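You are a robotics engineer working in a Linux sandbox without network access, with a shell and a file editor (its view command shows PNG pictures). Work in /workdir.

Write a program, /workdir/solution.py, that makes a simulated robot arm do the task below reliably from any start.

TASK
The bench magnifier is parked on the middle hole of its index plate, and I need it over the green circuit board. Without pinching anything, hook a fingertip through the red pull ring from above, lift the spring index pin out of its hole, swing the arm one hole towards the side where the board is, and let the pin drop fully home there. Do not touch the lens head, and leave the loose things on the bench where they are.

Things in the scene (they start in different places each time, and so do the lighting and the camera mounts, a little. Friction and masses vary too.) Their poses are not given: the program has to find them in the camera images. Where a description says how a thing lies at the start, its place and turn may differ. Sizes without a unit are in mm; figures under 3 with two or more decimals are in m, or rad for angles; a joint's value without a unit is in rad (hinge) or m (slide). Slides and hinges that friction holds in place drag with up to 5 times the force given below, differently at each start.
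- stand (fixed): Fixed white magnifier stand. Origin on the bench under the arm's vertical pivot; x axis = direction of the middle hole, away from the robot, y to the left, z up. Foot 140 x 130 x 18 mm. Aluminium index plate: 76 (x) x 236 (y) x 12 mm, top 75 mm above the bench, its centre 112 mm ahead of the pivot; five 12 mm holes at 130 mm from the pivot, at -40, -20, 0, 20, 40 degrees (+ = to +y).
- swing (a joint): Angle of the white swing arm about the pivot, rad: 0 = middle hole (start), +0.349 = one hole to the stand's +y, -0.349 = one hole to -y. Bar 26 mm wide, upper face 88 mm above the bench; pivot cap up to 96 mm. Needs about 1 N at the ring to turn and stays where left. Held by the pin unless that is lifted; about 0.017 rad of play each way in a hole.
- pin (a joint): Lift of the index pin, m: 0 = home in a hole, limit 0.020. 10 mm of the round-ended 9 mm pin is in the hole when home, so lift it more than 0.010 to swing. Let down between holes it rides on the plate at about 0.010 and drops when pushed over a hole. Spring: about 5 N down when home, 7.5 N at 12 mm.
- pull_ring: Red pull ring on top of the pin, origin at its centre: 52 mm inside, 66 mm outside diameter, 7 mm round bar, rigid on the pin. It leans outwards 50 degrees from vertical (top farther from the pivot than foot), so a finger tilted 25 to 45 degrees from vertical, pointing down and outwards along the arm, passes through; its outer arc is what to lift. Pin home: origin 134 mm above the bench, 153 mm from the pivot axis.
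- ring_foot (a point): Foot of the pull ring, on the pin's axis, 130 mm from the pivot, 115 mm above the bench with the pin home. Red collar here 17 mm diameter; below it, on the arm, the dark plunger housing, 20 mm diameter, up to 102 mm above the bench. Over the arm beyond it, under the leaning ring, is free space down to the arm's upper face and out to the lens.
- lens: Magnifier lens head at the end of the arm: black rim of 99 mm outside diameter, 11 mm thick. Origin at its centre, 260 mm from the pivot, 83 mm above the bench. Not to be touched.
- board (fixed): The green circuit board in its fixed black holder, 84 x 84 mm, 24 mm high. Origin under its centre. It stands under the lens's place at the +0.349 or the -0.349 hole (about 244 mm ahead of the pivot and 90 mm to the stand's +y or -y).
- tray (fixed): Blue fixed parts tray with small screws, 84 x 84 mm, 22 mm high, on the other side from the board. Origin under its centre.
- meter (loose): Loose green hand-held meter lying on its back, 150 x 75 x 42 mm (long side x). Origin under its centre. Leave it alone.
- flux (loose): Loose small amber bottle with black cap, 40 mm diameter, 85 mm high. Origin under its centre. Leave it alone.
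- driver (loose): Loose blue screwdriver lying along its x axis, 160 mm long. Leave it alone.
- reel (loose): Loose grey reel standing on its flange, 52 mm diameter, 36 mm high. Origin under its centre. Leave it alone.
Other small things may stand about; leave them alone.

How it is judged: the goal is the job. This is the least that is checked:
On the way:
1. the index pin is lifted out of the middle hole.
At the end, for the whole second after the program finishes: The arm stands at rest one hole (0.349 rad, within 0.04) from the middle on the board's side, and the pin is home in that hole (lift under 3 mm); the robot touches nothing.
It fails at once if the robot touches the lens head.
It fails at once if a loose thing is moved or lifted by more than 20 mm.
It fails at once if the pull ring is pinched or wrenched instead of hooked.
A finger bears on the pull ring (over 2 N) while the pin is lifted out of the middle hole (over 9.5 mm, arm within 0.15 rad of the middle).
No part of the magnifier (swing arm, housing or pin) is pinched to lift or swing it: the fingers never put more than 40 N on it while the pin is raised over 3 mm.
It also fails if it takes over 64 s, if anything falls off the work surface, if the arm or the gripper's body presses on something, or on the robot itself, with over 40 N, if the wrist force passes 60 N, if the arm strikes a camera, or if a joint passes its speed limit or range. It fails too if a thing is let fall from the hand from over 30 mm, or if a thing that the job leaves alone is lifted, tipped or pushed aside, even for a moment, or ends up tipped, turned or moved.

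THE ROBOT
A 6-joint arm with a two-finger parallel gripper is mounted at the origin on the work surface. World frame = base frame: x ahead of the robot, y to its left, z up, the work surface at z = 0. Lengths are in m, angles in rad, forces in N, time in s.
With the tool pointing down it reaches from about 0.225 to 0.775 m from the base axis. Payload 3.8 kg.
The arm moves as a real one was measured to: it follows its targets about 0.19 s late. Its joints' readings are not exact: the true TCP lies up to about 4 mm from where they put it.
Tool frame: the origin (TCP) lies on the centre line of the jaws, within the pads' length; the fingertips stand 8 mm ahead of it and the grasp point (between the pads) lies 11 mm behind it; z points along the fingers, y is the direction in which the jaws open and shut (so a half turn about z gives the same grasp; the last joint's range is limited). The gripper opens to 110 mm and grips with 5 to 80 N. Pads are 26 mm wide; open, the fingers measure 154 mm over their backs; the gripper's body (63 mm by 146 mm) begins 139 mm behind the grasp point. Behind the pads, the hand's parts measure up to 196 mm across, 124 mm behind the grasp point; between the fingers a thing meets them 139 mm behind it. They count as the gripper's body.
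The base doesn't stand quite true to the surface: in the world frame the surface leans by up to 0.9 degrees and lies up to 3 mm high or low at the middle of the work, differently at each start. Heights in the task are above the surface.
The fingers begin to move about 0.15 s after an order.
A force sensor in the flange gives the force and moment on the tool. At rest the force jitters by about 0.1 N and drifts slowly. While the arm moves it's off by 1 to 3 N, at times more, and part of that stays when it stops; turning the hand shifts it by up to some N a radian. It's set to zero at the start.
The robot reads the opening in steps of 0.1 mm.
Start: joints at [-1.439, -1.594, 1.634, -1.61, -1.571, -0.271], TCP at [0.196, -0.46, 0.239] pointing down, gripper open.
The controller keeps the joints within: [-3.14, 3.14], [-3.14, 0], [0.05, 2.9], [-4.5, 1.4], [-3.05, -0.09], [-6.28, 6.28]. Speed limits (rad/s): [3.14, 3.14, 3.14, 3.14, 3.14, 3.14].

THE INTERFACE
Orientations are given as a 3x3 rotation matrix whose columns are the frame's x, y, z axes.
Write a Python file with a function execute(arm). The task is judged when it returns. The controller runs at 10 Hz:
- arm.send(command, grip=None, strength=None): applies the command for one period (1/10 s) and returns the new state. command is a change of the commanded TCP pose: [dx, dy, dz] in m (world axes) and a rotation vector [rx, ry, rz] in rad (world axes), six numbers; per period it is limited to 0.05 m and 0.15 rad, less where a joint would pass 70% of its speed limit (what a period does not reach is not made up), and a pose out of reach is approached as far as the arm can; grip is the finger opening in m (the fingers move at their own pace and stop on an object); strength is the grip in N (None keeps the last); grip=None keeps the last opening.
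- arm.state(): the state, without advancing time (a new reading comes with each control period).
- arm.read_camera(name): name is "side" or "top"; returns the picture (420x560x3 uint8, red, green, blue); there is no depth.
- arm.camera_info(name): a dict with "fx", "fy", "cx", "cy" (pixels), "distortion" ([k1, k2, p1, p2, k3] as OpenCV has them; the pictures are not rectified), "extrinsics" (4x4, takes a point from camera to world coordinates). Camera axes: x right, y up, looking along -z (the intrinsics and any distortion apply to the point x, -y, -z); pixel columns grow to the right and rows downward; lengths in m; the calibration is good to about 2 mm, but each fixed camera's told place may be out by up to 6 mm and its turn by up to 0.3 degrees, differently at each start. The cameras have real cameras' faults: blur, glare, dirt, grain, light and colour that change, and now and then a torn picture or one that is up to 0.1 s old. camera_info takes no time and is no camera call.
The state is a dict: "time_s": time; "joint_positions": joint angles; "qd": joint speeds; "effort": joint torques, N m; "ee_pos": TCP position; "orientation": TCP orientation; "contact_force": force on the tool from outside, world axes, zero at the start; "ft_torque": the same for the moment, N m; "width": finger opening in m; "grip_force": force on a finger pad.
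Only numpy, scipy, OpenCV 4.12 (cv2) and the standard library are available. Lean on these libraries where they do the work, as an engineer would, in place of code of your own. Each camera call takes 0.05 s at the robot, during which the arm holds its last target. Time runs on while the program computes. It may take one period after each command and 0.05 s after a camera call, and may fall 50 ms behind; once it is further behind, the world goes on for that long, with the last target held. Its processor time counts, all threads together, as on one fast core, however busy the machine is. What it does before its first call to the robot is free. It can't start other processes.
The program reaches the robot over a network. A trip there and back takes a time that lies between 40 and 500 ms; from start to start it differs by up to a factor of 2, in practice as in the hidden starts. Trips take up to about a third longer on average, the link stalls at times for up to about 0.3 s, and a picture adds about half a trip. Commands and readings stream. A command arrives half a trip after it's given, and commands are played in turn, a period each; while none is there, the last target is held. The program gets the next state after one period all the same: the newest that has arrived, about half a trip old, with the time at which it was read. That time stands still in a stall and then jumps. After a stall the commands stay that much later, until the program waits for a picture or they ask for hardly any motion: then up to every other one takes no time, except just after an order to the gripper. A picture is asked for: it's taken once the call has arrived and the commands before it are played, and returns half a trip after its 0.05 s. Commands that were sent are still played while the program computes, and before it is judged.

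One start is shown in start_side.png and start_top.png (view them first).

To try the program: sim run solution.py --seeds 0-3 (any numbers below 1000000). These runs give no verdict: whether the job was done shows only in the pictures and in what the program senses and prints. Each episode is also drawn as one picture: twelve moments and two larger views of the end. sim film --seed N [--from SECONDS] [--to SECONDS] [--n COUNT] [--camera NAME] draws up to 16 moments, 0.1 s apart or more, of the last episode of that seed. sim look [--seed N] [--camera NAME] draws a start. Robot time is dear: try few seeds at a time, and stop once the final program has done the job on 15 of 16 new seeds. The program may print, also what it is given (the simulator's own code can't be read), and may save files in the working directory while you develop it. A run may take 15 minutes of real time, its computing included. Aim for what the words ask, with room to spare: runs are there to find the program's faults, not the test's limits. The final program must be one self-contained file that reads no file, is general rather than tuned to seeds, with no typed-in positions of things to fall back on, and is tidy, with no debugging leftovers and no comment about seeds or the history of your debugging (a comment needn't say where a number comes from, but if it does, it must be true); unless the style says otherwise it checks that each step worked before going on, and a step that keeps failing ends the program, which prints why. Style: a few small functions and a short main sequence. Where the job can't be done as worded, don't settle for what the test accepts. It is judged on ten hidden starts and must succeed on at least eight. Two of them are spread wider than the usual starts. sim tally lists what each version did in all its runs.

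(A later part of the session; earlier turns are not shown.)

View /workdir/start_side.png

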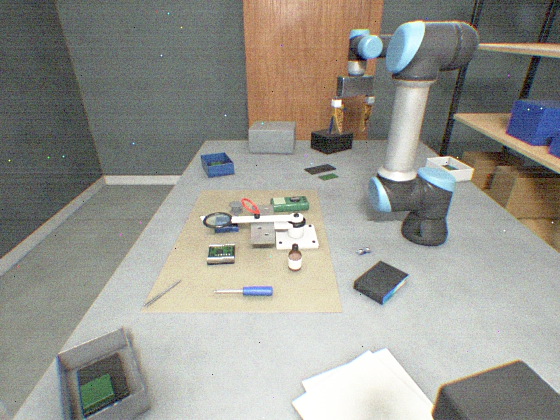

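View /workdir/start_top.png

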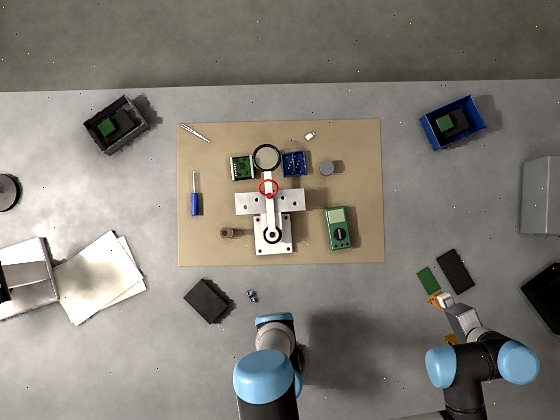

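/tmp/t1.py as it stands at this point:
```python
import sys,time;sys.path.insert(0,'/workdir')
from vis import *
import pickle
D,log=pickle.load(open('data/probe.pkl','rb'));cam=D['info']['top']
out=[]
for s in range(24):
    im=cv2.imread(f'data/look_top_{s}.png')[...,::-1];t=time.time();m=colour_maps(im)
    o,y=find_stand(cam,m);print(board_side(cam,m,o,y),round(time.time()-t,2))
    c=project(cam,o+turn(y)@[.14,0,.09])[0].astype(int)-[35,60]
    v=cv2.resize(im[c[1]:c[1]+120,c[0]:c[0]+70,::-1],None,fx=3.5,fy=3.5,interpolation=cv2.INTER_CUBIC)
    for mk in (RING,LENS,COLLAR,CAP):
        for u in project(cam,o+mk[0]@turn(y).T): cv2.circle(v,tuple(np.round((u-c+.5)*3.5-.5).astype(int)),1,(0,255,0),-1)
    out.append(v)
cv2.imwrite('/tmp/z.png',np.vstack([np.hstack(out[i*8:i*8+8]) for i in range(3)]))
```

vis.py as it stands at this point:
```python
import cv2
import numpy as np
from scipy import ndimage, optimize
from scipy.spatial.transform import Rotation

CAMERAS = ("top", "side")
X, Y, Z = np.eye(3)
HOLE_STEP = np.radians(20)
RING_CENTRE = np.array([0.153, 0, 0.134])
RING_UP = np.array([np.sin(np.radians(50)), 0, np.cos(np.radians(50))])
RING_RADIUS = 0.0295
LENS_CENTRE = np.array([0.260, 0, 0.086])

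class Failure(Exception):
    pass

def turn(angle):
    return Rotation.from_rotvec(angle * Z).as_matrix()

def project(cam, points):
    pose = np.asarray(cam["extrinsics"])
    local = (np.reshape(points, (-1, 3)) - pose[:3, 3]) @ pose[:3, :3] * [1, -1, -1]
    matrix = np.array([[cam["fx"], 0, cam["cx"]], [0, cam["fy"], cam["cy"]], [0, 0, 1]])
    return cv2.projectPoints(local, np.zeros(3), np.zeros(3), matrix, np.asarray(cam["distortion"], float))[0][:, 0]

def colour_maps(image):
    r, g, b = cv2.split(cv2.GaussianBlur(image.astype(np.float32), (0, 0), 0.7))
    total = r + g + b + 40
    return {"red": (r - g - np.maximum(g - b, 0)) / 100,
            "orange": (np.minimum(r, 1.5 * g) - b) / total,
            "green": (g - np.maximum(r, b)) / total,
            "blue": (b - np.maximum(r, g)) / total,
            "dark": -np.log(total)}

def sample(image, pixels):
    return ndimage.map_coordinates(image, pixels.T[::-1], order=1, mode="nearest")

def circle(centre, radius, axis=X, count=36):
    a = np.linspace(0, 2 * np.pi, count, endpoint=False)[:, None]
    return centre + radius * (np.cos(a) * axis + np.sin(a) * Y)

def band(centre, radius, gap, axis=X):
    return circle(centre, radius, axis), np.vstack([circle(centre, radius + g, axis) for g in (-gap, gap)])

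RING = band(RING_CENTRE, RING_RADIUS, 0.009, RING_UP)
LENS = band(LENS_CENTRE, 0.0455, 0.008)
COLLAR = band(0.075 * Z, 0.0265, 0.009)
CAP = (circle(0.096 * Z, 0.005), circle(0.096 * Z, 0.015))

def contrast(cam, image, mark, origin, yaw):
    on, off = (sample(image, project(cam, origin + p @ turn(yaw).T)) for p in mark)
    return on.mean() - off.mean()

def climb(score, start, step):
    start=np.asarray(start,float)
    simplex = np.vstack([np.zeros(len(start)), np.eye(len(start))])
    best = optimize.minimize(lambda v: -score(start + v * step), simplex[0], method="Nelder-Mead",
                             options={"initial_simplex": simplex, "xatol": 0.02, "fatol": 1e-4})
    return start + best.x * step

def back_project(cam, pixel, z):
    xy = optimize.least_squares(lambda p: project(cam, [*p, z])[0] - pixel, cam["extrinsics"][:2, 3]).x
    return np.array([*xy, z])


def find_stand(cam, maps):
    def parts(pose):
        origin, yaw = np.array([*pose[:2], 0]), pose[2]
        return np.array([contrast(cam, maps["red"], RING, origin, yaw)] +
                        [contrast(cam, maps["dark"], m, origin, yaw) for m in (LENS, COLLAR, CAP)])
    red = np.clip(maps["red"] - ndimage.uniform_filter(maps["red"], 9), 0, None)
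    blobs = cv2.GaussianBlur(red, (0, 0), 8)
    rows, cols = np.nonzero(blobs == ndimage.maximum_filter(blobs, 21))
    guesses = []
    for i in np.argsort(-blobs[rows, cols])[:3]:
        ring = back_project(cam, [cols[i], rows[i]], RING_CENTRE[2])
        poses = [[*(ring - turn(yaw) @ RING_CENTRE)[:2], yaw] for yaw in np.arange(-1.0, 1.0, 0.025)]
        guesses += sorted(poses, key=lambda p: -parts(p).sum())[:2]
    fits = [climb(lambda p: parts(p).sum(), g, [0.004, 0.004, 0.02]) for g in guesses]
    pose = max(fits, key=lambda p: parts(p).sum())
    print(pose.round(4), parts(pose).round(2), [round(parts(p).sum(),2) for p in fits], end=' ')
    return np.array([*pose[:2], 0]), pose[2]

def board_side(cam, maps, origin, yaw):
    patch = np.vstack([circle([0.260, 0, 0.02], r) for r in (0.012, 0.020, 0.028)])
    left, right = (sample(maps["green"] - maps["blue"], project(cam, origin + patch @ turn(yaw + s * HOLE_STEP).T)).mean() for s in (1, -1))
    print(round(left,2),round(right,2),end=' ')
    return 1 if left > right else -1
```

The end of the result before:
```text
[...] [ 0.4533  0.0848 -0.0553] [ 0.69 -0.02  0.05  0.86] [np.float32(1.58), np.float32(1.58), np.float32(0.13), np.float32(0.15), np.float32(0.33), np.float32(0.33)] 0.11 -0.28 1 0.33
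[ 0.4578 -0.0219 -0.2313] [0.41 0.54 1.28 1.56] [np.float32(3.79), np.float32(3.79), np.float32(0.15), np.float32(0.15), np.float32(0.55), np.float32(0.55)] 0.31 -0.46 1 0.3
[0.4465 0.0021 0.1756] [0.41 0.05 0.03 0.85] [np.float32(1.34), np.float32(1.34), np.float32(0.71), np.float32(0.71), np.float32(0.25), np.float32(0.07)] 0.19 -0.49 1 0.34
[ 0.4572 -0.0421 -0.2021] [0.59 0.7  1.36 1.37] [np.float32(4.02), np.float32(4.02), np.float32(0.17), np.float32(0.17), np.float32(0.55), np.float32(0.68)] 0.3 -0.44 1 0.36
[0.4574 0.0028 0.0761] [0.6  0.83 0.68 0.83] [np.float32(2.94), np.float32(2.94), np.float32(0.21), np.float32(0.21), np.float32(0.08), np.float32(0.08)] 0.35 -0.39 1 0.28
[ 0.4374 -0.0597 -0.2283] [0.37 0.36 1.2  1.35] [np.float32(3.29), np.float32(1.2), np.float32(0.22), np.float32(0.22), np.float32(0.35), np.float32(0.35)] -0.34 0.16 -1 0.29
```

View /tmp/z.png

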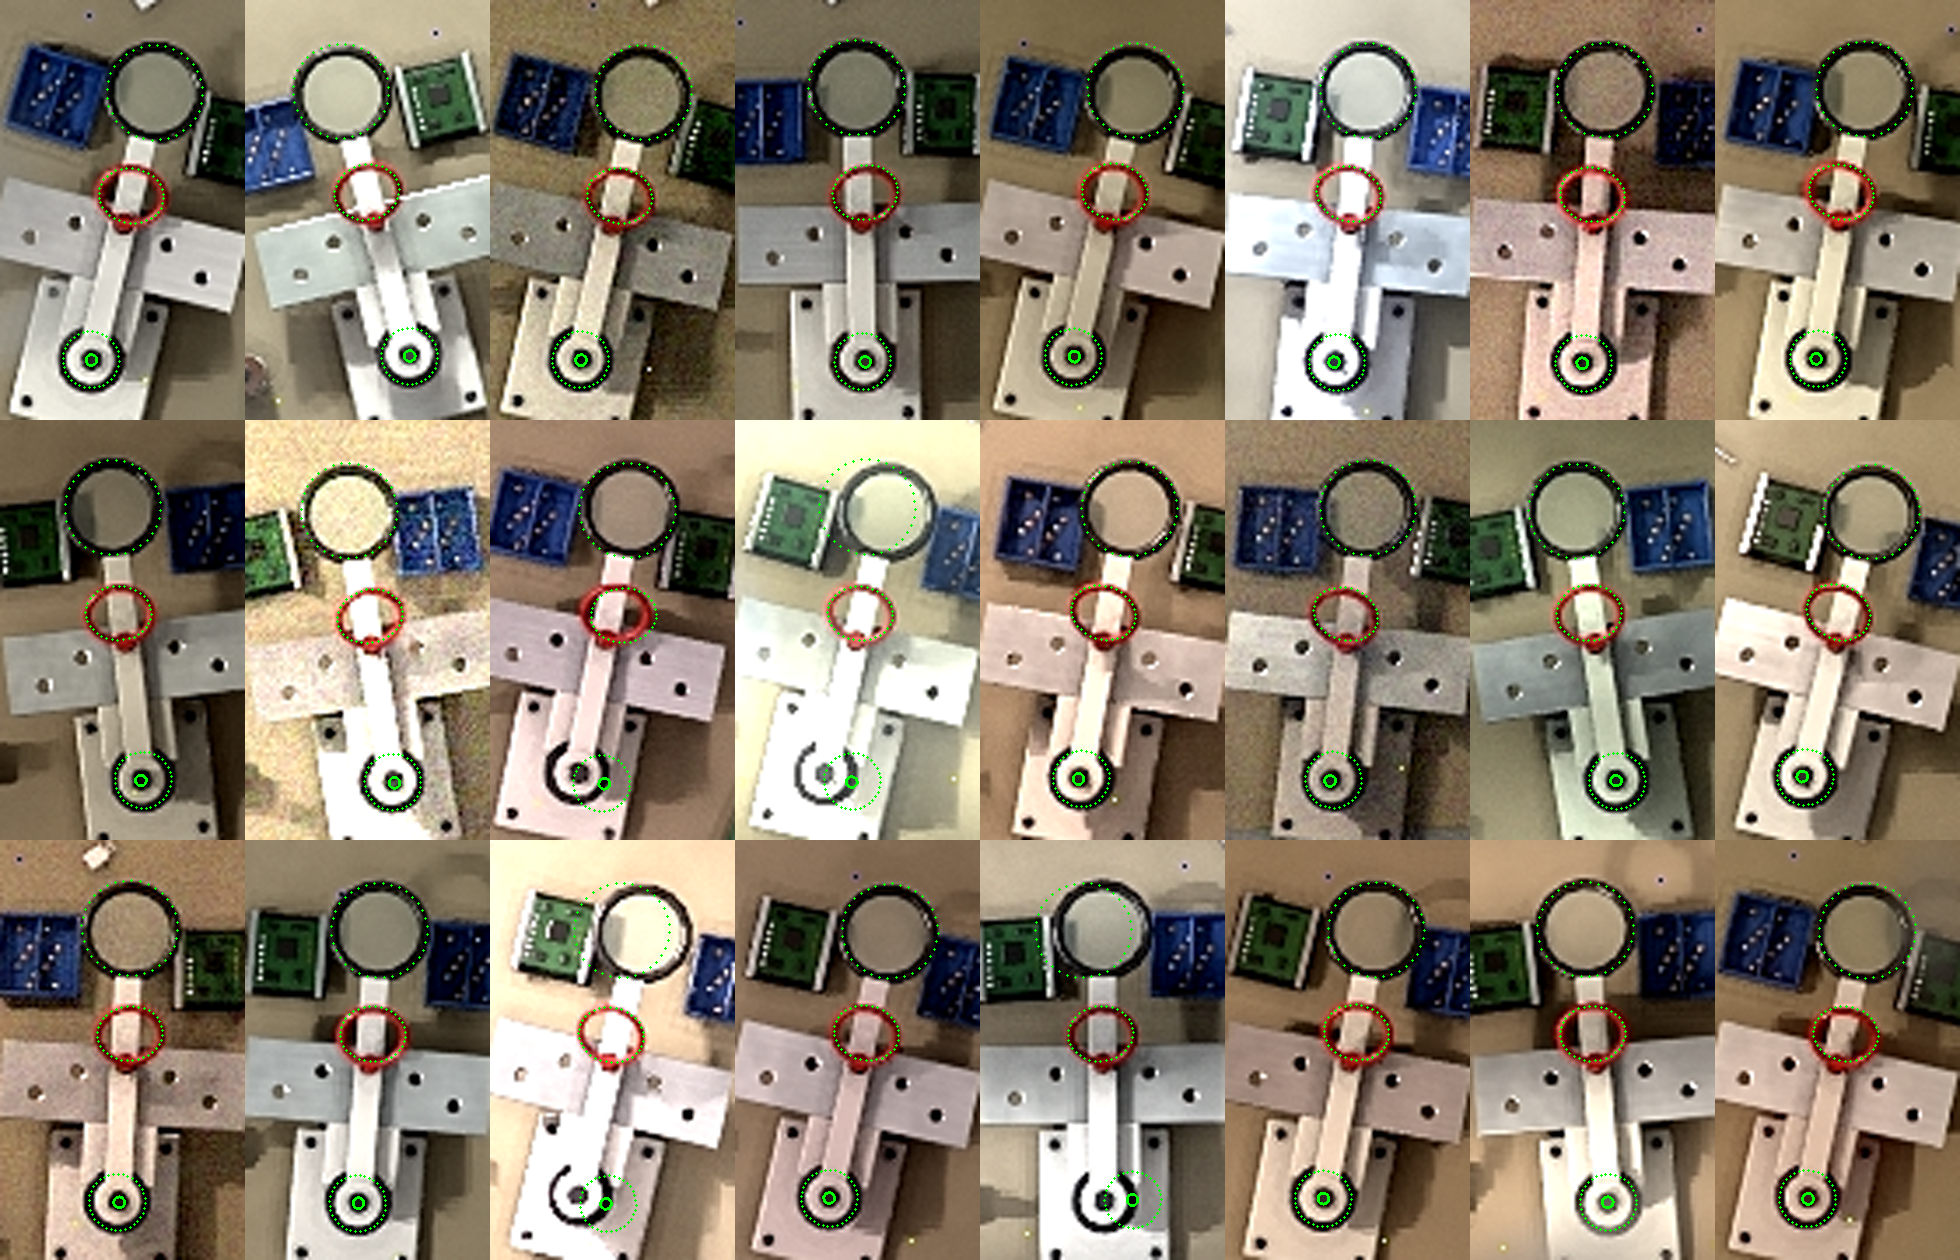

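```bash
cd /workdir; python3 - <<'E'
s=open('vis.py').read()
a=s.index('def find_stand');b=s.index('def board_side')
s=s[:a]+'''
def best_shift(image, on, off, reach):
    def score(shift):
        return sample(image, on + shift).mean() - sample(image, off + shift).mean()
    steps = np.arange(-reach, reach + 1.0)
    shift = climb(score, max(([u, v] for u in steps for v in steps), key=score), 0.5)
    return shift, score(shift)

def find_stand(cam, maps):
    def parts(pose):
        origin, yaw = np.array([*pose[:2], 0]), pose[2]
        return np.array([contrast(cam, maps["red"], RING, origin, yaw)] +
                        [contrast(cam, maps["dark"], m, origin, yaw) for m in (LENS, COLLAR, CAP)])
    red = np.clip(maps["red"] - ndimage.uniform_filter(maps["red"], 9), 0, None)
    blobs = cv2.GaussianBlur(red, (0, 0), 8)
    rows, cols = np.nonzero(blobs == ndimage.maximum_filter(blobs, 21))
    fits = []
    for i in np.argsort(-blobs[rows, cols])[:3]:
        pixel = np.array([cols[i], rows[i]])
        ring = back_project(cam, pixel, RING_CENTRE[2])
        shift, _ = best_shift(maps["red"], *(project(cam, p + ring - RING_CENTRE) for p in RING), 6)
        ring = back_project(cam, pixel + shift, RING_CENTRE[2])
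        poses = [[*(ring - turn(yaw) @ RING_CENTRE)[:2], yaw] for yaw in np.arange(-1.2, 1.2, 0.02)]
        fits.append(climb(lambda p: parts(p).sum(), max(poses, key=lambda p: parts(p).sum()), [0.003, 0.003, 0.01]))
    pose = max(fits, key=lambda p: parts(p).sum())
    print(pose.round(4), parts(pose).round(2), np.round([parts(p).sum() for p in fits],2), end=' ')
    return np.array([*pose[:2], 0]), pose[2]

'''+s[b:]
open('vis.py','w').write(s)
open('probe2.py','w').write(s+'''
import pickle,time
TILT=np.radians(40)
ALONG=np.array([np.sin(TILT),0,-np.cos(TILT)])
TOOL=np.column_stack([np.cross(Y,ALONG),Y,ALONG])
TIP=np.array([0,0.061,0.008])
def execute(arm):
    D={'info':{c:arm.camera_info(c) for c in CAMERAS}};log=[]
    def snap(k,n=3):
        D[k]={c:[arm.read_camera(c) for i in range(n)] for c in('top','side')}; D[k]['s']=arm.state(); print(k,arm.state()['time_s'])
    snap('start')
    m=colour_maps(np.median(D['start']['top'],0));o,yaw=find_stand(D['info']['top'],m);print(board_side(D['info']['top'],m,o,yaw))
    s=arm.state();cur=[s['ee_pos'],s['orientation']]
    def go(tip,n):
        R=turn(yaw)@TOOL;p=o+turn(yaw)@tip-R@TIP
        u=np.linspace(0,1,n+1);u=np.diff(u*u*(3-2*u))
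        for w in u: log.append(arm.send(np.r_[(p-cur[0])*w,Rotation.from_matrix(R@cur[1].T).as_rotvec()*w]))
        for w in range(8): log.append(arm.send(np.zeros(6)))
        cur[:]=p,R;print(log[-1]['ee_pos']-p,log[-1]['contact_force'],log[-1]['joint_positions'])
    go(RING_CENTRE-0.045*ALONG+0.09*Z,35)
    snap('high')
    go(RING_CENTRE-0.045*ALONG,14)
    snap('hover')
    D['o']=o;D['yaw']=yaw
    pickle.dump((D,log),open('data/hover_%d.pkl'%round(o[1]*1000),'wb'))
''')
E
python3 /tmp/t1.py && sim run probe2.py --seeds 2,11,18; ls data/*.pkl
```

```text
[ 0.4363 -0.0484 -0.2431] [0.65 0.78 1.26 1.57] [4.27 0.14 0.91] -0.45 0.35 -1 0.26
[ 0.4565 -0.0223  0.2471] [0.54 0.33 1.1  1.17] [3.14 0.6  0.3 ] -0.33 0.21 -1 0.24
[ 0.4266 -0.0348 -0.2382] [0.5  0.34 1.4  1.95] [4.18 0.41 0.15] -0.32 0.43 -1 0.27
[ 0.4403 -0.1623  0.0119] [0.43 0.61 1.18 1.26] [3.48 0.66 0.28] -0.53 0.34 -1 0.24
[ 0.4651 -0.0936 -0.2389] [0.52 0.27 1.28 1.47] [3.53 0.15 0.36] -0.39 0.34 -1 0.25
[ 0.4617  0.1303 -0.1183] [0.65 0.5  1.1  1.29] [3.55 0.12 0.3 ] 0.11 -0.41 1 0.24
[ 0.4472  0.0623 -0.0821] [0.57 0.75 1.36 1.73] [4.41 0.72 0.15] 0.33 -0.33 1 0.23
[ 0.4513  0.079  -0.1764] [0.67 0.71 1.37 1.83] [4.57 0.12 0.8 ] -0.35 0.4 -1 0.25
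[0.4272 0.0942 0.1066] [0.55 0.74 1.28 1.99] [4.56 0.17 0.29] 0.43 -0.42 1 0.26
[ 0.4139 -0.1149  0.1504] [0.66 0.27 1.12 1.21] [3.26 0.78 0.32] 0.26 -0.25 1 0.25
[ 0.4444 -0.1367 -0.2206] [0.39 0.42 1.14 1.2 ] [3.15 0.37 0.28] -0.44 0.29 -1 0.24
[ 0.4213  0.0224 -0.2417] [0.5  0.2  0.61 0.62] [1.92 0.32 0.09] 0.15 -0.18 1 0.27
[ 0.4354  0.1337 -0.1817] [0.54 0.61 1.32 1.57] [4.05 0.16 0.86] -0.25 0.26 -1 0.24
[ 0.4046  0.1667 -0.1311] [0.39 0.39 1.16 1.48] [3.43 0.53 0.93] -0.27 0.26 -1 0.26
[0.482  0.0339 0.1434] [0.62 0.66 1.3  1.73] [4.31 0.35 0.23] 0.24 -0.31 1 0.24
[ 0.4798  0.1344 -0.245 ] [0.52 0.29 1.29 1.46] [3.56 0.14 0.33] 0.14 -0.25 1 0.26
[ 0.4368 -0.1389 -0.0562] [0.54 0.32 1.42 1.89] [4.17 0.14 0.25] -0.35 0.27 -1 0.24
[ 0.4691 -0.0627 -0.0872] [0.57 0.77 1.47 1.84] [4.64 0.4  0.33] 0.37 -0.45 1 0.24
[ 0.4598  0.1116 -0.2416] [0.57 0.31 1.   0.94] [2.82 0.19 0.93] 0.16 -0.31 1 0.23
[ 0.4578 -0.0219 -0.2315] [0.41 0.54 1.28 1.56] [3.79 0.1  0.76] 0.31 -0.46 1 0.27
[ 0.445   0.029  -0.0064] [0.38 0.58 1.31 1.33] [3.61 0.63 0.29] 0.28 -0.5 1 0.24
[ 0.4572 -0.0421 -0.2019] [0.59 0.71 1.36 1.37] [4.02 0.14 0.57] 0.3 -0.44 1 0.27
[0.4574 0.0027 0.0764] [0.6  0.83 0.68 0.83] [2.94 0.17 0.29] 0.35 -0.39 1 0.26
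[ 0.4374 -0.0597 -0.2285] [0.37 0.37 1.2  1.35] [3.29 0.16 0.35] -0.34 0.16 -1 0.24
seed 2: ran (12.48 s, 0.31 s of it while the program computed)
  peaks (forces smoothed over 0.04 s; joint_speed as a share of its limit): {'wrist_N': 0.67, 'joint_speed': 0.14}
  printed:
    start 1.4333
    [ 0.4275 -0.0363 -0.2118] [0.57 0.79 1.37 1.97] [4.7  0.4  0.13] -0.32 0.4 -1
    [-1.17348933e-05 -7.11992762e-06 -2.09008436e-06] [-0.86469586  0.86842223  0.86503766] [-0.649536 -1.94946   2.20338  -2.474544 -1.294836 -0.344244]
    high 7.425
    [3.87815321e-06 3.44331960e-06 1.11446840e-05] [-0.64571614  1.05795585  0.8481698 ] [-0.6495   -1.83948   2.384796 -2.765976 -1.294836 -0.344232]
    hover 11.1167
seed 11: ran (13.04 s, 0.29 s of it while the program computed)
  peaks (forces smoothed over 0.04 s; joint_speed as a share of its limit): {'wrist_N': 1.51, 'joint_speed': 0.17}
  printed:
    start 1.6083
    [ 0.4144  0.0449 -0.2399] [0.59 0.36 0.76 0.88] [2.6  0.15 0.45] 0.14 -0.15 1
    [-3.17971340e-05 -3.27420850e-05 -7.21543851e-06] [-1.15052094  0.44173117  0.38445673] [-0.424212 -2.012856  2.246724 -2.494332 -1.452768 -0.141756]
    high 7.7833
    [-5.61374692e-06  2.16030294e-06  6.63405616e-06] [-1.20101175  0.87605324  0.89446644] [-0.424092 -1.902732  2.43372  -2.791524 -1.452816 -0.141732]
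    hover 11.6667
seed 18: ran (11.63 s, 0.31 s of it while the program computed)
  peaks (forces smoothed over 0.04 s; joint_speed as a share of its limit): {'wrist_N': 1.32, 'joint_speed': 0.24}
  printed:
    start 1.0917
    [ 0.4309  0.1352 -0.2087] [0.74 0.59 1.09 0.98] [3.39 0.19 0.95] 0.16 -0.31 1
    [-1.79771884e-05 -2.41725031e-05 -3.94610817e-06] [ 1.51223192 -2.83911381 -0.39144793] [-0.121776 -1.912992  2.190948 -2.544972 -1.626636  0.066684]
    high 6.925
    [ 4.65947689e-06 -9.65563064e-07  7.23482319e-06] [ 1.90281717 -2.53747483  0.3431624 ] [-0.121704 -1.79826   2.36742  -2.836224 -1.626672  0.066696]
    hover 10.275
seed 2 drawn, picture: /workdir/pics/film_4_2.png
seed 11 drawn, picture: /workdir/pics/film_4_11.png
seed 18 drawn, picture: /workdir/pics/film_4_18.png
3 run
data/hover_-36.pkl
data/hover_135.pkl
data/hover_45.pkl
data/probe.pkl
```

```bash
cd /workdir; cat > /tmp/t2.py <<'E'
import sys,glob;sys.path.insert(0,'/workdir')
from vis import *
import pickle
rows=[]
for f in sorted(glob.glob('data/hover_*.pkl')):
    D,log=pickle.load(open(f,'rb'));row=[]
    for k in ('hover','high'):
      for c in CAMERAS:
        cam=D['info'][c];s=D[k]['s']
        im=np.median(D[k][c],0).astype(np.uint8)
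        u=project(cam,s['ee_pos']+s['orientation']@[0,0,-.02])[0].astype(int)-[40,30]
        v=cv2.resize(im[u[1]:u[1]+60,u[0]:u[0]+80,::-1],None,fx=6,fy=6,interpolation=cv2.INTER_CUBIC)
        for sg in(1,-1):
          for d in(0,.02,.04,.06):
            for x in(-.013,.013):
              for t in(0,.002+.53*d):
                p=project(cam,s['ee_pos']+s['orientation']@[x,sg*(.055+t),.008-d])[0]
                cv2.circle(v,tuple(np.round((p-u+.5)*6-.5).astype(int)),1,(255,0,0),-1)
        row.append(v)
    rows.append(np.hstack(row))
    print(np.array([l['contact_force'] for l in log])[::3].round(1).T)
cv2.imwrite('/tmp/z.png',np.vstack(rows))
E
python3 /tmp/t2.py
```

View /tmp/z.png

```text
[[-0.1 -0.5 -0.7  0.2  0.2  1.1 -0.7  0.9 -0.4 -0.6  0.5 -1.3 -0.9 -0.7
  -0.9 -1.1 -0.7 -0.5 -0.5 -0.6 -0.5 -0.8]
 [ 0.2 -0.9 -0.7  0.3 -0.9 -0.3 -1.   1.3  0.2  1.2  0.6  0.2  1.6  0.8
   0.9  0.9  1.5  1.3  0.8  1.   1.1  1.1]
 [ 0.  -0.3 -0.3 -0.8  0.7  1.3  1.2  0.8  0.3  0.2  1.7  0.3  0.8  0.7
   0.9  1.   1.6  0.5  0.5  0.4  0.5  1.2]]
[[-0.1 -0.6 -0.9 -0.2 -0.1 -0.7 -0.3 -0.2 -0.2  2.5  0.5  0.9  0.8  1.6
   1.5  1.2  1.7  2.4  1.4  1.5  1.8  1.8]
 [ 0.  -0.7 -1.8 -1.  -2.3 -2.5 -1.7 -1.7 -1.3 -1.5 -1.8 -3.3 -2.  -2.7
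  -2.8 -2.3 -2.6 -2.7 -2.4 -2.6 -2.3 -2.3]
 [ 0.2  0.7  0.5  1.2 -0.4 -0.7  0.2  0.6 -0.8 -2.  -0.2 -1.  -0.6 -0.6
  -0.4 -0.1  0.6 -0.   0.1 -0.6 -0.2  0. ]]
[[ 0.1  0.1 -0.7 -0.2 -0.1  0.1 -1.3 -1.9  0.1 -2.  -1.3 -1.5 -1.4 -0.7
  -1.2 -1.2 -1.3 -0.9 -1.5 -1.1 -1.2 -1.3]
 [-0.1 -1.  -0.9 -0.6 -1.2  0.2  0.8 -1.4  0.4  0.6 -0.5  0.6  0.4 -0.1
   0.4  0.3  0.5  1.  -0.2  1.2  1.   1. ]
 [ 0.  -0.3  0.5  0.8 -0.1  1.2 -0.  -0.4 -0.4 -0.9  0.2  0.5  0.3  0.2
   0.4  0.8  1.   0.8  0.6  0.4  0.6  1. ]]
```

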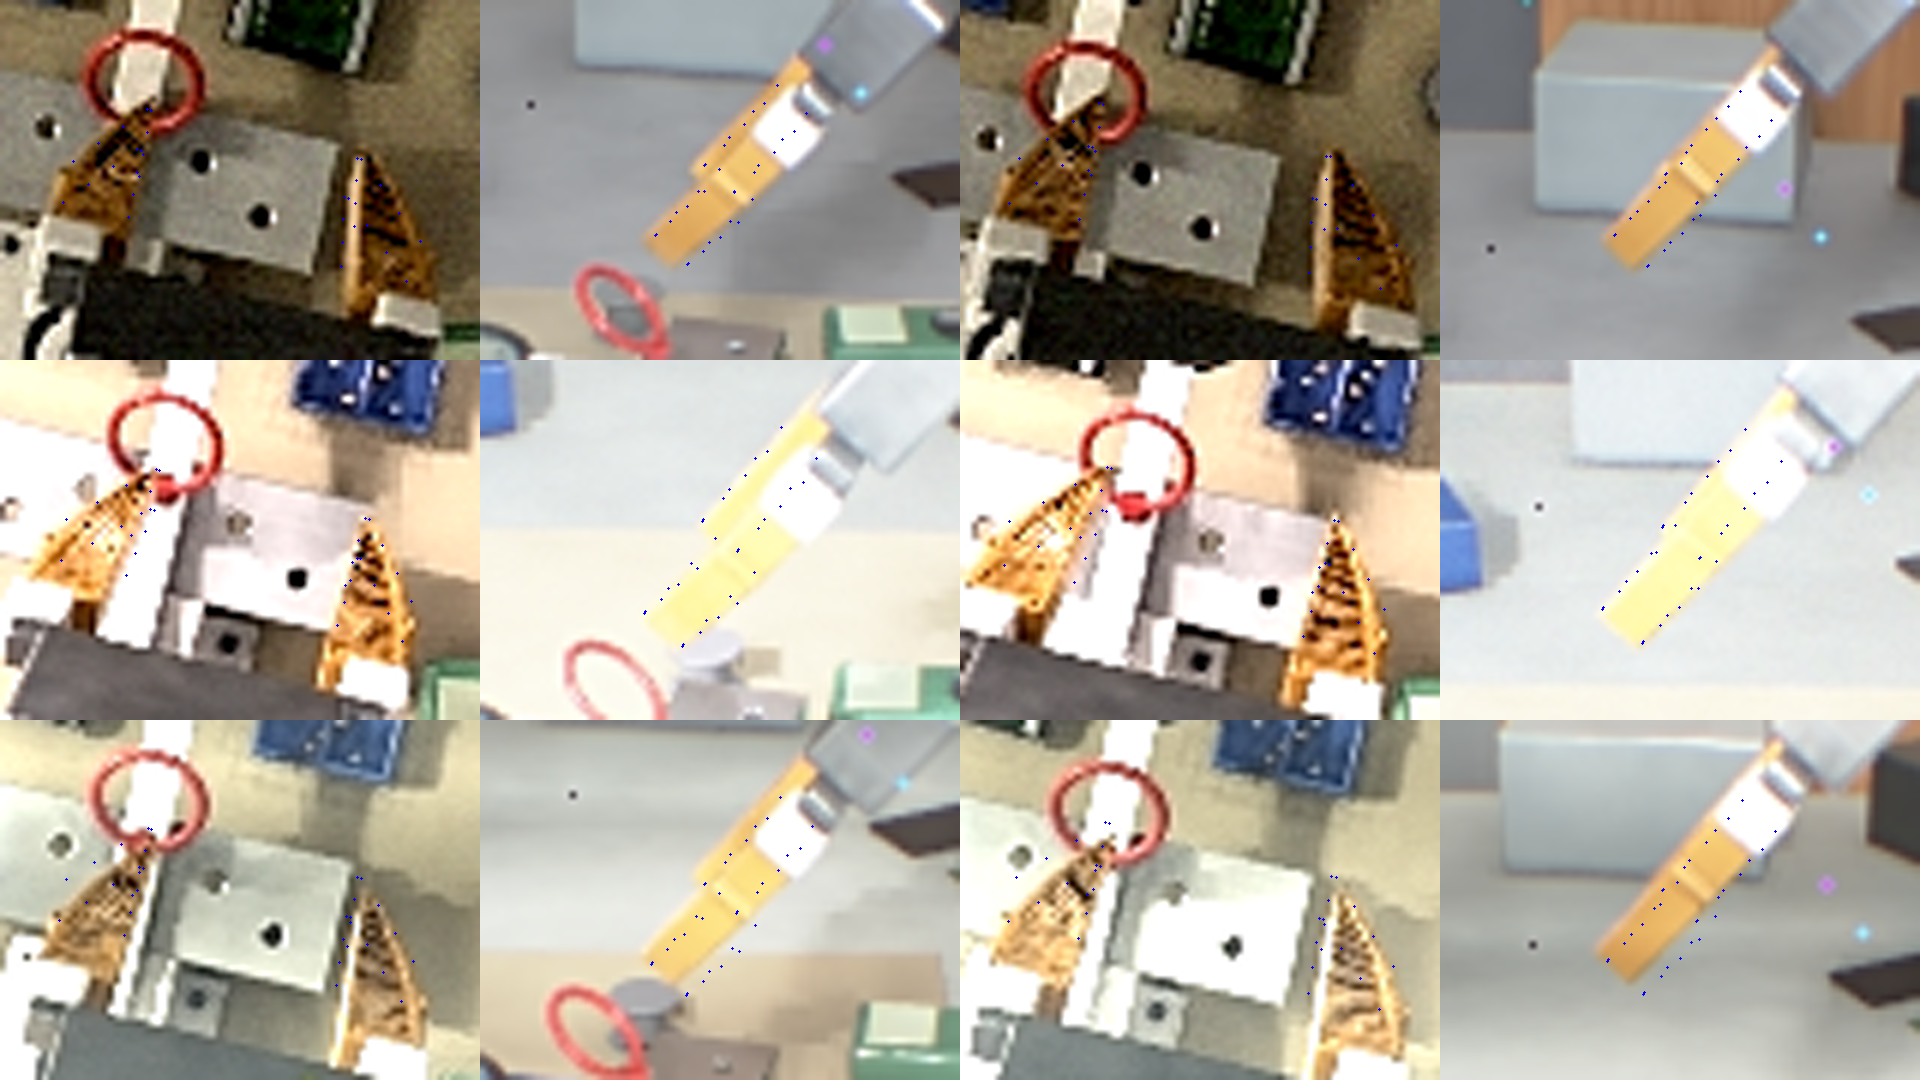

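```bash
cd /workdir; cat > solution.py <<'E'
"""Index the bench magnifier one hole towards the circuit board.

One finger of the open gripper is hooked through the pull ring; the jaws never close.
Lengths are in m, angles in rad, forces in N.
"""
import cv2
import numpy as np
from scipy import ndimage, optimize
from scipy.spatial.transform import Rotation

X, Y, Z = np.eye(3)
CAMERAS = ("top", "side")
PERIOD = 0.1

# The magnifier, in the frame of its swing arm: x along the arm, origin on the bench under the pivot.
HOLE_STEP = np.radians(20)
RING_CENTRE = np.array([0.153, 0, 0.134])
RING_UP = np.array([np.sin(np.radians(50)), 0, np.cos(np.radians(50))])
RING_THROUGH = np.cross(Y, RING_UP)
LENS_CENTRE = np.array([0.260, 0, 0.086])
CARRY_LIFT = 0.015      # midway between clearing the plate and the pin's end stop

# The hand. It points square through the ring, with the jaws across the swing arm.
TOOL = np.column_stack([-RING_UP, Y, RING_THROUGH])
OPENING = 0.110
FINGER_PROFILE = [(0.008, 0.002), (-0.030, 0.021), (-0.062, 0.032), (-0.102, 0.038)]   # tool z, thickness
HOOK = np.array([0, OPENING / 2 + 0.007, -0.017])   # middle of the left finger, 25 mm from its tip

# Places of the hook, relative to the ring's centre.
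OUTSIDE = -0.060 * RING_THROUGH
VIEWING = OUTSIDE + 0.050 * Z
INSIDE = 0.003 * RING_THROUGH
UNDER_ARC = INSIDE + 0.005 * RING_UP


class Failure(Exception):
    """A step did not work; the message says why."""


def require(condition, why):
    if not condition:
        raise Failure(why)


def turn(angle):
    return Rotation.from_rotvec(angle * Z).as_matrix()


# ---------------------------------------------------------------- pictures

def look(arm, frames=3):
    """Colour maps for each camera, from a median of frames against grain and torn pictures."""
    return {name: colour_maps(np.median([arm.read_camera(name) for _ in range(frames)], axis=0))
            for name in CAMERAS}


def colour_maps(image):
    r, g, b = cv2.split(cv2.GaussianBlur(image.astype(np.float32), (0, 0), 0.7))
    total = r + g + b + 40
    return {"red": (r - g - np.maximum(g - b, 0)) / 100,
            "orange": (np.minimum(r, 1.5 * g) - b) / total,
            "green_not_blue": (g - np.maximum(r, b) - b + np.maximum(r, g)) / total,
            "dark": -np.log(total)}


def project(cam, points):
    pose = np.asarray(cam["extrinsics"])
    local = (np.reshape(points, (-1, 3)) - pose[:3, 3]) @ pose[:3, :3] * [1, -1, -1]
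    matrix = np.array([[cam["fx"], 0, cam["cx"]], [0, cam["fy"], cam["cy"]], [0, 0, 1]])
    return cv2.projectPoints(local, np.zeros(3), np.zeros(3), matrix, np.asarray(cam["distortion"], float))[0][:, 0]


def back_project(cam, pixel, height):
    under_camera = np.asarray(cam["extrinsics"])[:2, 3]
    return np.r_[optimize.least_squares(lambda xy: project(cam, [*xy, height])[0] - pixel, under_camera).x, height]


def shifted(cam, shift):
    return {**cam, "cx": cam["cx"] + shift[0], "cy": cam["cy"] + shift[1]}


def mean_at(image, pixels):
    return ndimage.map_coordinates(image, pixels.T[::-1], order=1, mode="nearest").mean()


def maximise(score, guesses, step):
    """Refine the best of the guesses; step is the size of a first move in each unknown."""
    start = np.asarray(max(guesses, key=score), float)
    simplex = np.vstack([np.zeros(len(start)), np.eye(len(start))])
    fit = optimize.minimize(lambda v: -score(start + v * step), simplex[0], method="Nelder-Mead",
                            options={"initial_simplex": simplex, "xatol": 0.02})
    return start + fit.x * step, -fit.fun


def best_shift(image, on, off, reach=7):
    """The pixel shift that gives most contrast between the pixels on and off a shape, and that contrast."""
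    steps = np.arange(-reach, reach + 1.0)
    return maximise(lambda s: mean_at(image, on + s) - mean_at(image, off + s),
                    [(u, v) for u in steps for v in steps], 0.5)


def circle(centre, radius, axis=X):
    angle = np.linspace(0, 2 * np.pi, 36, endpoint=False)[:, None]
    return centre + radius * (np.cos(angle) * axis + np.sin(angle) * Y)


def band(centre, radius, axis=X):
    """A round mark: points on it and points just off it."""
    return circle(centre, radius, axis), np.vstack([circle(centre, radius + gap, axis) for gap in (-0.008, 0.008)])


RING = band(RING_CENTRE, 0.0295, RING_UP)
LENS_RIM = band(LENS_CENTRE, 0.0455)
PIVOT_COLLAR = band(0.075 * Z, 0.0265)
PIVOT_SCREW = circle(0.096 * Z, 0.005), circle(0.096 * Z, 0.015)


def pixels_of(cam, mark, origin, heading):
    return [project(cam, origin + points @ turn(heading).T) for points in mark]


def contrast(cam, image, mark, origin, heading):
    on, off = pixels_of(cam, mark, origin, heading)
    return mean_at(image, on) - mean_at(image, off)


def finger_edges(cam, position, rotation):
    """Pixels just inside and just outside the outline of the fingers' front parts."""
    def hull(side, profile):
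        corners = np.array([(x, side * (OPENING / 2 + y), z)
                            for z, thickness in profile for x in (-0.013, 0.013) for y in (0, thickness)])
        return cv2.convexHull(project(cam, position + corners @ rotation.T).astype(np.float32))[:, 0]

    whole = [hull(side, FINGER_PROFILE) for side in (1, -1)]
    edges = []
    for front in (hull(side, FINGER_PROFILE[:3]) for side in (1, -1)):
        for a, b in zip(front, np.roll(front, -1, axis=0)):
            length = np.linalg.norm(b - a)
            out = 1.2 * np.array([b[1] - a[1], a[0] - b[0]]) / length
            edges += [(p - out, p + out) for p in (a + (b - a) * s / length for s in np.arange(0.25, length, 0.5))
                      if all(cv2.pointPolygonTest(h, (p + out).tolist(), True) < -1 for h in whole)]
    return np.transpose(edges, (1, 0, 2))


# ---------------------------------------------------------------- the magnifier

class Magnifier:
    """Where the stand is, and what the cameras say about its swing arm and pin."""

    def __init__(self, cams, views):
        """Find the stand in the top view: the red ring first, then the lens and pivot in line with it."""
        self.cams, self.first_views = cams, views
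        cam, maps = cams["top"], views["top"]

        def score(pose):
            place = np.r_[pose[:2], 0], pose[2]
            return contrast(cam, maps["red"], RING, *place) + sum(
                contrast(cam, maps["dark"], mark, *place) for mark in (LENS_RIM, PIVOT_COLLAR, PIVOT_SCREW))

        thin_red = np.maximum(maps["red"] - ndimage.uniform_filter(maps["red"], 9), 0)
        blobs = cv2.GaussianBlur(thin_red, (0, 0), 8)
        rows, cols = np.nonzero(blobs == ndimage.maximum_filter(blobs, 21))
        fits = []
        for i in np.argsort(-blobs[rows, cols])[:3]:
            pixel = np.array([cols[i], rows[i]])
            rough = back_project(cam, pixel, RING_CENTRE[2])
            shift, _ = best_shift(maps["red"], *pixels_of(cam, RING, rough - RING_CENTRE, 0))
            ring = back_project(cam, pixel + shift, RING_CENTRE[2])
            poses = [np.r_[(ring - turn(a) @ RING_CENTRE)[:2], a] for a in np.arange(-1.2, 1.2, 0.02)]
            fits.append(maximise(score, poses, [0.003, 0.003, 0.01]))
        pose, quality = max(fits, key=lambda fit: fit[1])
        require(quality > 1.4, "the magnifier cannot be made out in the top view")
        self.origin, self.heading = np.r_[pose[:2], 0], pose[2]

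    def board_swing(self):
        """The swing angle of the hole on the green board's side."""
        patch = [np.vstack([circle([LENS_CENTRE[0], 0, 0.02], r) for r in (0.012, 0.020, 0.028)])]
        left, right = (mean_at(self.first_views["top"]["green_not_blue"],
                               *pixels_of(self.cams["top"], patch, self.origin, self.heading + swing))
                       for swing in (HOLE_STEP, -HOLE_STEP))
        require(abs(left - right) > 0.08, "the board cannot be told from the tray")
        return np.sign(left - right) * HOLE_STEP

    def register(self, views, position, rotation):
        """Place the ring relative to the fingers as both cameras see them, cancelling camera and arm errors."""
        cams, seen = {}, {}
        ring = self.origin + turn(self.heading) @ RING_CENTRE
        for name, cam in self.cams.items():
            shift, quality = best_shift(views[name]["orange"], *finger_edges(cam, position, rotation))
            print(name, "finger", shift.round(2), round(quality, 3))  # DEBUG
            require(quality > 0.02, f"the fingers cannot be made out in the {name} view")
            cams[name] = shifted(cam, shift)
            shift, quality = best_shift(self.first_views[name]["red"], *pixels_of(cam, RING, self.origin, self.heading))
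            print(name, "ring", shift.round(2), round(quality, 3))  # DEBUG
            require(quality > 0.05, f"the ring cannot be made out in the {name} view")
            seen[name] = project(cam, ring)[0] + shift
        fit = optimize.least_squares(lambda p: np.ravel([project(cams[n], p)[0] - seen[n] for n in CAMERAS]), ring)
        print("correction", ((fit.x - ring) * 1000).round(1), fit.fun.round(2))  # DEBUG
        require(np.abs(fit.fun).max() < 1.5, "the two cameras disagree on where the ring is")
        self.origin = self.origin + fit.x - ring
        self.cams = {n: shifted(cams[n], seen[n] - project(cams[n], fit.x)[0]) for n in CAMERAS}

    def measure(self, views, expected_swing):
        """The arm's swing angle and the pin's lift."""
        def ring(name, swing, lift):
            return contrast(self.cams[name], views[name]["red"], RING, self.origin + lift * Z, self.heading + swing)

        def from_above(swing, lift):
            return ring("top", swing, lift) + 0.5 * contrast(
                self.cams["top"], views["top"]["dark"], LENS_RIM, self.origin, self.heading + swing)

        swing, lift = expected_swing, CARRY_LIFT / 2
        for reach in (0.4, 0.02):
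            (swing,), top = maximise(lambda s: from_above(s[0], lift), swing + np.arange(-reach, reach, 0.01)[:, None], 0.005)
            (lift,), side = maximise(lambda h: ring("side", swing, h[0]), np.arange(-0.004, 0.025, 0.002)[:, None], 0.001)
        print("measure", round(swing, 4), round(lift * 1000, 1), round(top, 2), round(side, 2))  # DEBUG
        require(top > 0.15 and side > 0.04, "the ring has been lost from view")
        return swing, lift

    def hook_pose(self, swing, offset):
        """The TCP pose that puts the hook at an offset from the ring's centre (pin home)."""
        frame = turn(self.heading + swing)
        return self.origin + frame @ (RING_CENTRE + offset - TOOL @ HOOK), frame @ TOOL


# ---------------------------------------------------------------- the hand

class Hand:
    """Moves the hook in the magnifier's frame and watches the wrist force."""

    def __init__(self, arm, magnifier):
        self.arm, self.magnifier = arm, magnifier
        self.swing, self.offset = 0.0, VIEWING
        self.settle(1)
        self.position, self.rotation = self.pose()
        self.tare()

    def pose(self):
        return np.array(self.state["ee_pos"]), np.array(self.state["orientation"])

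    def force(self):
        return np.asarray(self.state["contact_force"]) - self.bias

    def tare(self):
        self.bias = np.array(self.state["contact_force"])

    def settle(self, periods=6):
        for _ in range(periods):
            self.state = self.arm.send(np.zeros(6))

    def step(self, position, rotation):
        spin = Rotation.from_matrix(rotation @ self.rotation.T).as_rotvec()
        self.state = self.arm.send(np.r_[position - self.position, spin])
        self.position, self.rotation = position, rotation

    def travel(self, seconds=4.0):
        """Go from the start to the viewing place, arching over the things on the bench."""
        start, start_rotation = self.position, self.rotation
        goal, goal_rotation = self.magnifier.hook_pose(self.swing, self.offset)
        spin = Rotation.from_matrix(goal_rotation @ start_rotation.T).as_rotvec()
        for u in ramp(seconds):
            self.step(start + u * (goal - start) + 0.05 * np.sin(np.pi * u) * Z,
                      Rotation.from_rotvec(u * spin).as_matrix() @ start_rotation)
            require(np.linalg.norm(self.force()) < 25, "the hand met something on its way to the magnifier")
        self.settle(8)
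        require(np.linalg.norm(self.pose()[0] - goal) < 0.005, "the arm did not reach the magnifier")
        self.position, self.rotation = self.pose()
        self.tare()

    def move(self, seconds, offset=None, swing=None, limit=25):
        """Go to another offset or swing angle; stop and return False if the force passes the limit."""
        swing0, offset0 = self.swing, self.offset
        for u in ramp(seconds):
            self.swing = swing0 if swing is None else swing0 + u * (swing - swing0)
            self.offset = offset0 if offset is None else offset0 + u * (offset - offset0)
            self.step(*self.magnifier.hook_pose(self.swing, self.offset))
            if np.linalg.norm(self.force()) > limit:
                return False
        return True


def ramp(seconds):
    """Shares of a move, one a period, with a soft start and stop."""
    u = np.linspace(0, 1, round(seconds / PERIOD) + 1)[1:]
    return u * u * (3 - 2 * u)


# ---------------------------------------------------------------- the steps

def hook_ring(hand, swing, lift):
    hand.move(1.2, OUTSIDE + lift * Z, swing)
    hand.settle(4)
    hand.tare()
    require(hand.move(2.5, INSIDE + lift * Z, limit=7), "the finger struck something on its way into the ring")
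    require(hand.move(0.6, UNDER_ARC + lift * Z, limit=12), "the finger has no room in the ring")
    hand.settle()
    hand.tare()


def lift_pin(hand, lift):
    """Rise until the finger feels the spring, then on until the side camera shows the pin clear of the plate."""
    ceiling = hand.offset[2] + 0.025
    while hand.force()[2] > -3:
        require(hand.offset[2] < ceiling, "the finger did not meet the ring")
        hand.move(PERIOD, hand.offset + 0.001 * Z)
    lift += hand.position[2] - hand.pose()[0][2]
    print("contact at", (hand.offset[2] - UNDER_ARC[2]) * 1000, lift)  # DEBUG
    for _ in range(3):
        require(hand.move(1.0, hand.offset + np.clip(CARRY_LIFT - lift, -0.004, 0.012) * Z), "the pin is stuck")
        hand.settle(4)
        swing, lift = hand.magnifier.measure(look(hand.arm), hand.swing)
        if abs(lift - CARRY_LIFT) < 0.002:
            return swing
    raise Failure("the pin does not follow the finger")


def swing_arm(hand, swing, goal):
    """Carry the ring round the pivot, making up for its lag behind the finger."""
    for _ in range(3):
        seconds = 0.6 + 7 * abs(goal - swing)
        require(hand.move(seconds, swing=hand.swing + goal - swing), "the swing arm is stuck")
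        hand.settle(4)
        swing, _ = hand.magnifier.measure(look(hand.arm), goal)
        if abs(swing - goal) < 0.008:
            break
    return swing


def unhook(hand, swing):
    """Let the pin down and draw the finger back out of the ring."""
    hand.move(2.0, UNDER_ARC, limit=40)
    hand.move(0.6, INSIDE, swing, limit=40)
    hand.move(1.8, OUTSIDE, limit=40)
    hand.move(0.8, VIEWING, limit=40)
    hand.settle(4)


def index_magnifier(arm):
    magnifier = Magnifier({name: arm.camera_info(name) for name in CAMERAS}, look(arm))
    goal = magnifier.board_swing()
    hand = Hand(arm, magnifier)
    hand.travel()
    magnifier.register(look(arm), *hand.pose())
    hand.move(0.5)
    magnifier.measure(look(arm), 0)  # DEBUG
    swing, lift = 0.0, 0.0
    hook_ring(hand, swing, lift)
    swing = lift_pin(hand, lift)
    swing = swing_arm(hand, swing, goal)
    unhook(hand, swing)
    swing, lift = magnifier.measure(look(arm), goal)


def execute(arm):
    try:
        index_magnifier(arm)
    except Failure as why:
        print("Stopped:", why)
E
cat > mkdev.py <<'E'
import sys
s=open('solution.py').read()
s+='''

_execute = execute
class _Rec:
    def __init__(s,a): s.a=a; s.log=[]; s.pics=[]
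    def send(s,c,**k):
        r=s.a.send(c,**k); s.log.append((np.array(c),r)); return r
    def state(s): return s.a.state()
    def camera_info(s,n): return s.a.camera_info(n)
    def read_camera(s,n):
        p=s.a.read_camera(n); s.pics.append((n,len(s.log),s.a.state(),p)); return p
def execute(arm):
    import pickle
    r=_Rec(arm)
    try: _execute(r)
    finally:
        info={c:arm.camera_info(c) for c in CAMERAS}
        f='data/run_%d.pkl'%(int(abs(info['top']['extrinsics'][0][3])*1e6)%100000)
        print(f); pickle.dump((info,r.log,r.pics),open(f,'wb'))
'''
if len(sys.argv)>1: s+=open(sys.argv[1]).read()
open('dev.py','w').write(s)
E
cat > /tmp/t3.py <<'E'
import sys,glob;sys.path.insert(0,'/workdir')
from solution import *
import pickle
rows=[]
for f in sorted(glob.glob('data/hover_*.pkl')):
    D,log=pickle.load(open(f,'rb'));row=[]
    V=lambda k:{c:colour_maps(np.median(D[k][c],0)) for c in CAMERAS}
    for k in ('hover','high'):
      print(f,k)
      m=Magnifier(D['info'],V('start'));s=D[k]['s'];m.register(V(k),s['ee_pos'],s['orientation']);m.measure(V(k),0)
      for c in CAMERAS:
        cam=D['info'][c]
        im=np.median(D[k][c],0).astype(np.uint8)
        u=project(cam,s['ee_pos']+s['orientation']@[0,0,-.02])[0].astype(int)-[40,30]
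        v=cv2.resize(im[u[1]:u[1]+60,u[0]:u[0]+80,::-1],None,fx=6,fy=6,interpolation=cv2.INTER_CUBIC)
        on,off=finger_edges(cam,s['ee_pos'],s['orientation']);sh,_=best_shift(V(k)[c]['orange'],on,off)
        for P,col in((on,(255,0,0)),(off,(0,200,0))):
          for p in P[::2]+sh: cv2.circle(v,tuple(np.round((p-u+.5)*6-.5).astype(int)),1,col,-1)
        row.append(v)
    rows.append(np.hstack(row))
cv2.imwrite('/tmp/z.png',np.vstack(rows))
E
python3 /tmp/t3.py; python3 -c "
from solution import *;print(TOOL,RING_THROUGH,np.linalg.det(TOOL))"
```

View /tmp/z.png

```text
data/hover_-36.pkl hover
top finger [ 2.19 -3.09] 0.092
top ring [-0.02  0.05] 0.498
side finger [-2.21  0.54] 0.146
side ring [-0.39  1.8 ] 0.38
correction [-8.8  7.  -1.5] [-0.01 -0.41  0.46  0.05]
measure 0.0007 0.1 0.84 0.38
data/hover_-36.pkl high
top finger [ 2.04 -2.92] 0.093
top ring [-0.02  0.05] 0.498
side finger [-2.32  0.71] 0.142
side ring [-0.39  1.8 ] 0.38
correction [-8.7  6.6 -1. ] [-0.01 -0.29  0.33  0.03]
measure 0.0009 0.2 0.83 0.38
data/hover_135.pkl hover
top finger [-0.44 -0.13] 0.118
top ring [-0.06  0.24] 0.684
side finger [-0.    0.96] 0.061
side ring [0.73 0.93] 0.466
correction [-1.6 -1.2 -0.6] [ 0.01  0.17 -0.17 -0.01]
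measure -0.0009 -0.0 0.94 0.46
data/hover_135.pkl high
top finger [-0.2  -0.24] 0.13
top ring [-0.06  0.24] 0.684
side finger [-0.63  0.94] 0.059
side ring [0.73 0.93] 0.466
correction [-2.9 -0.6 -0.2] [ 0.02  0.43 -0.42 -0.03]
measure -0.0006 -0.0 0.94 0.45
data/hover_45.pkl hover
top finger [0.23 2.23] 0.076
top ring [-0.21  0.27] 0.558
side finger [-1.9  -1.58] 0.103
side ring [-3.68  0.33] 0.48
correction [ 6.6  1.5 -6.5] [ 0.    0.14 -0.15 -0.01]
measure 0.0022 0.1 0.67 0.49
data/hover_45.pkl high
top finger [2.  1.5] 0.066
top ring [-0.21  0.27] 0.558
side finger [-2.26 -1.72] 0.13
side ring [-3.68  0.33] 0.48
correction [ 4.5  7.2 -4. ] [ 0.    0.01 -0.01 -0.  ]
measure 0.003 0.2 0.65 0.48
[[-0.76604444  0.          0.64278761]
 [-0.          1.          0.        ]
 [-0.64278761  0.         -0.76604444]] [ 0.64278761  0.         -0.76604444] 1.0
```

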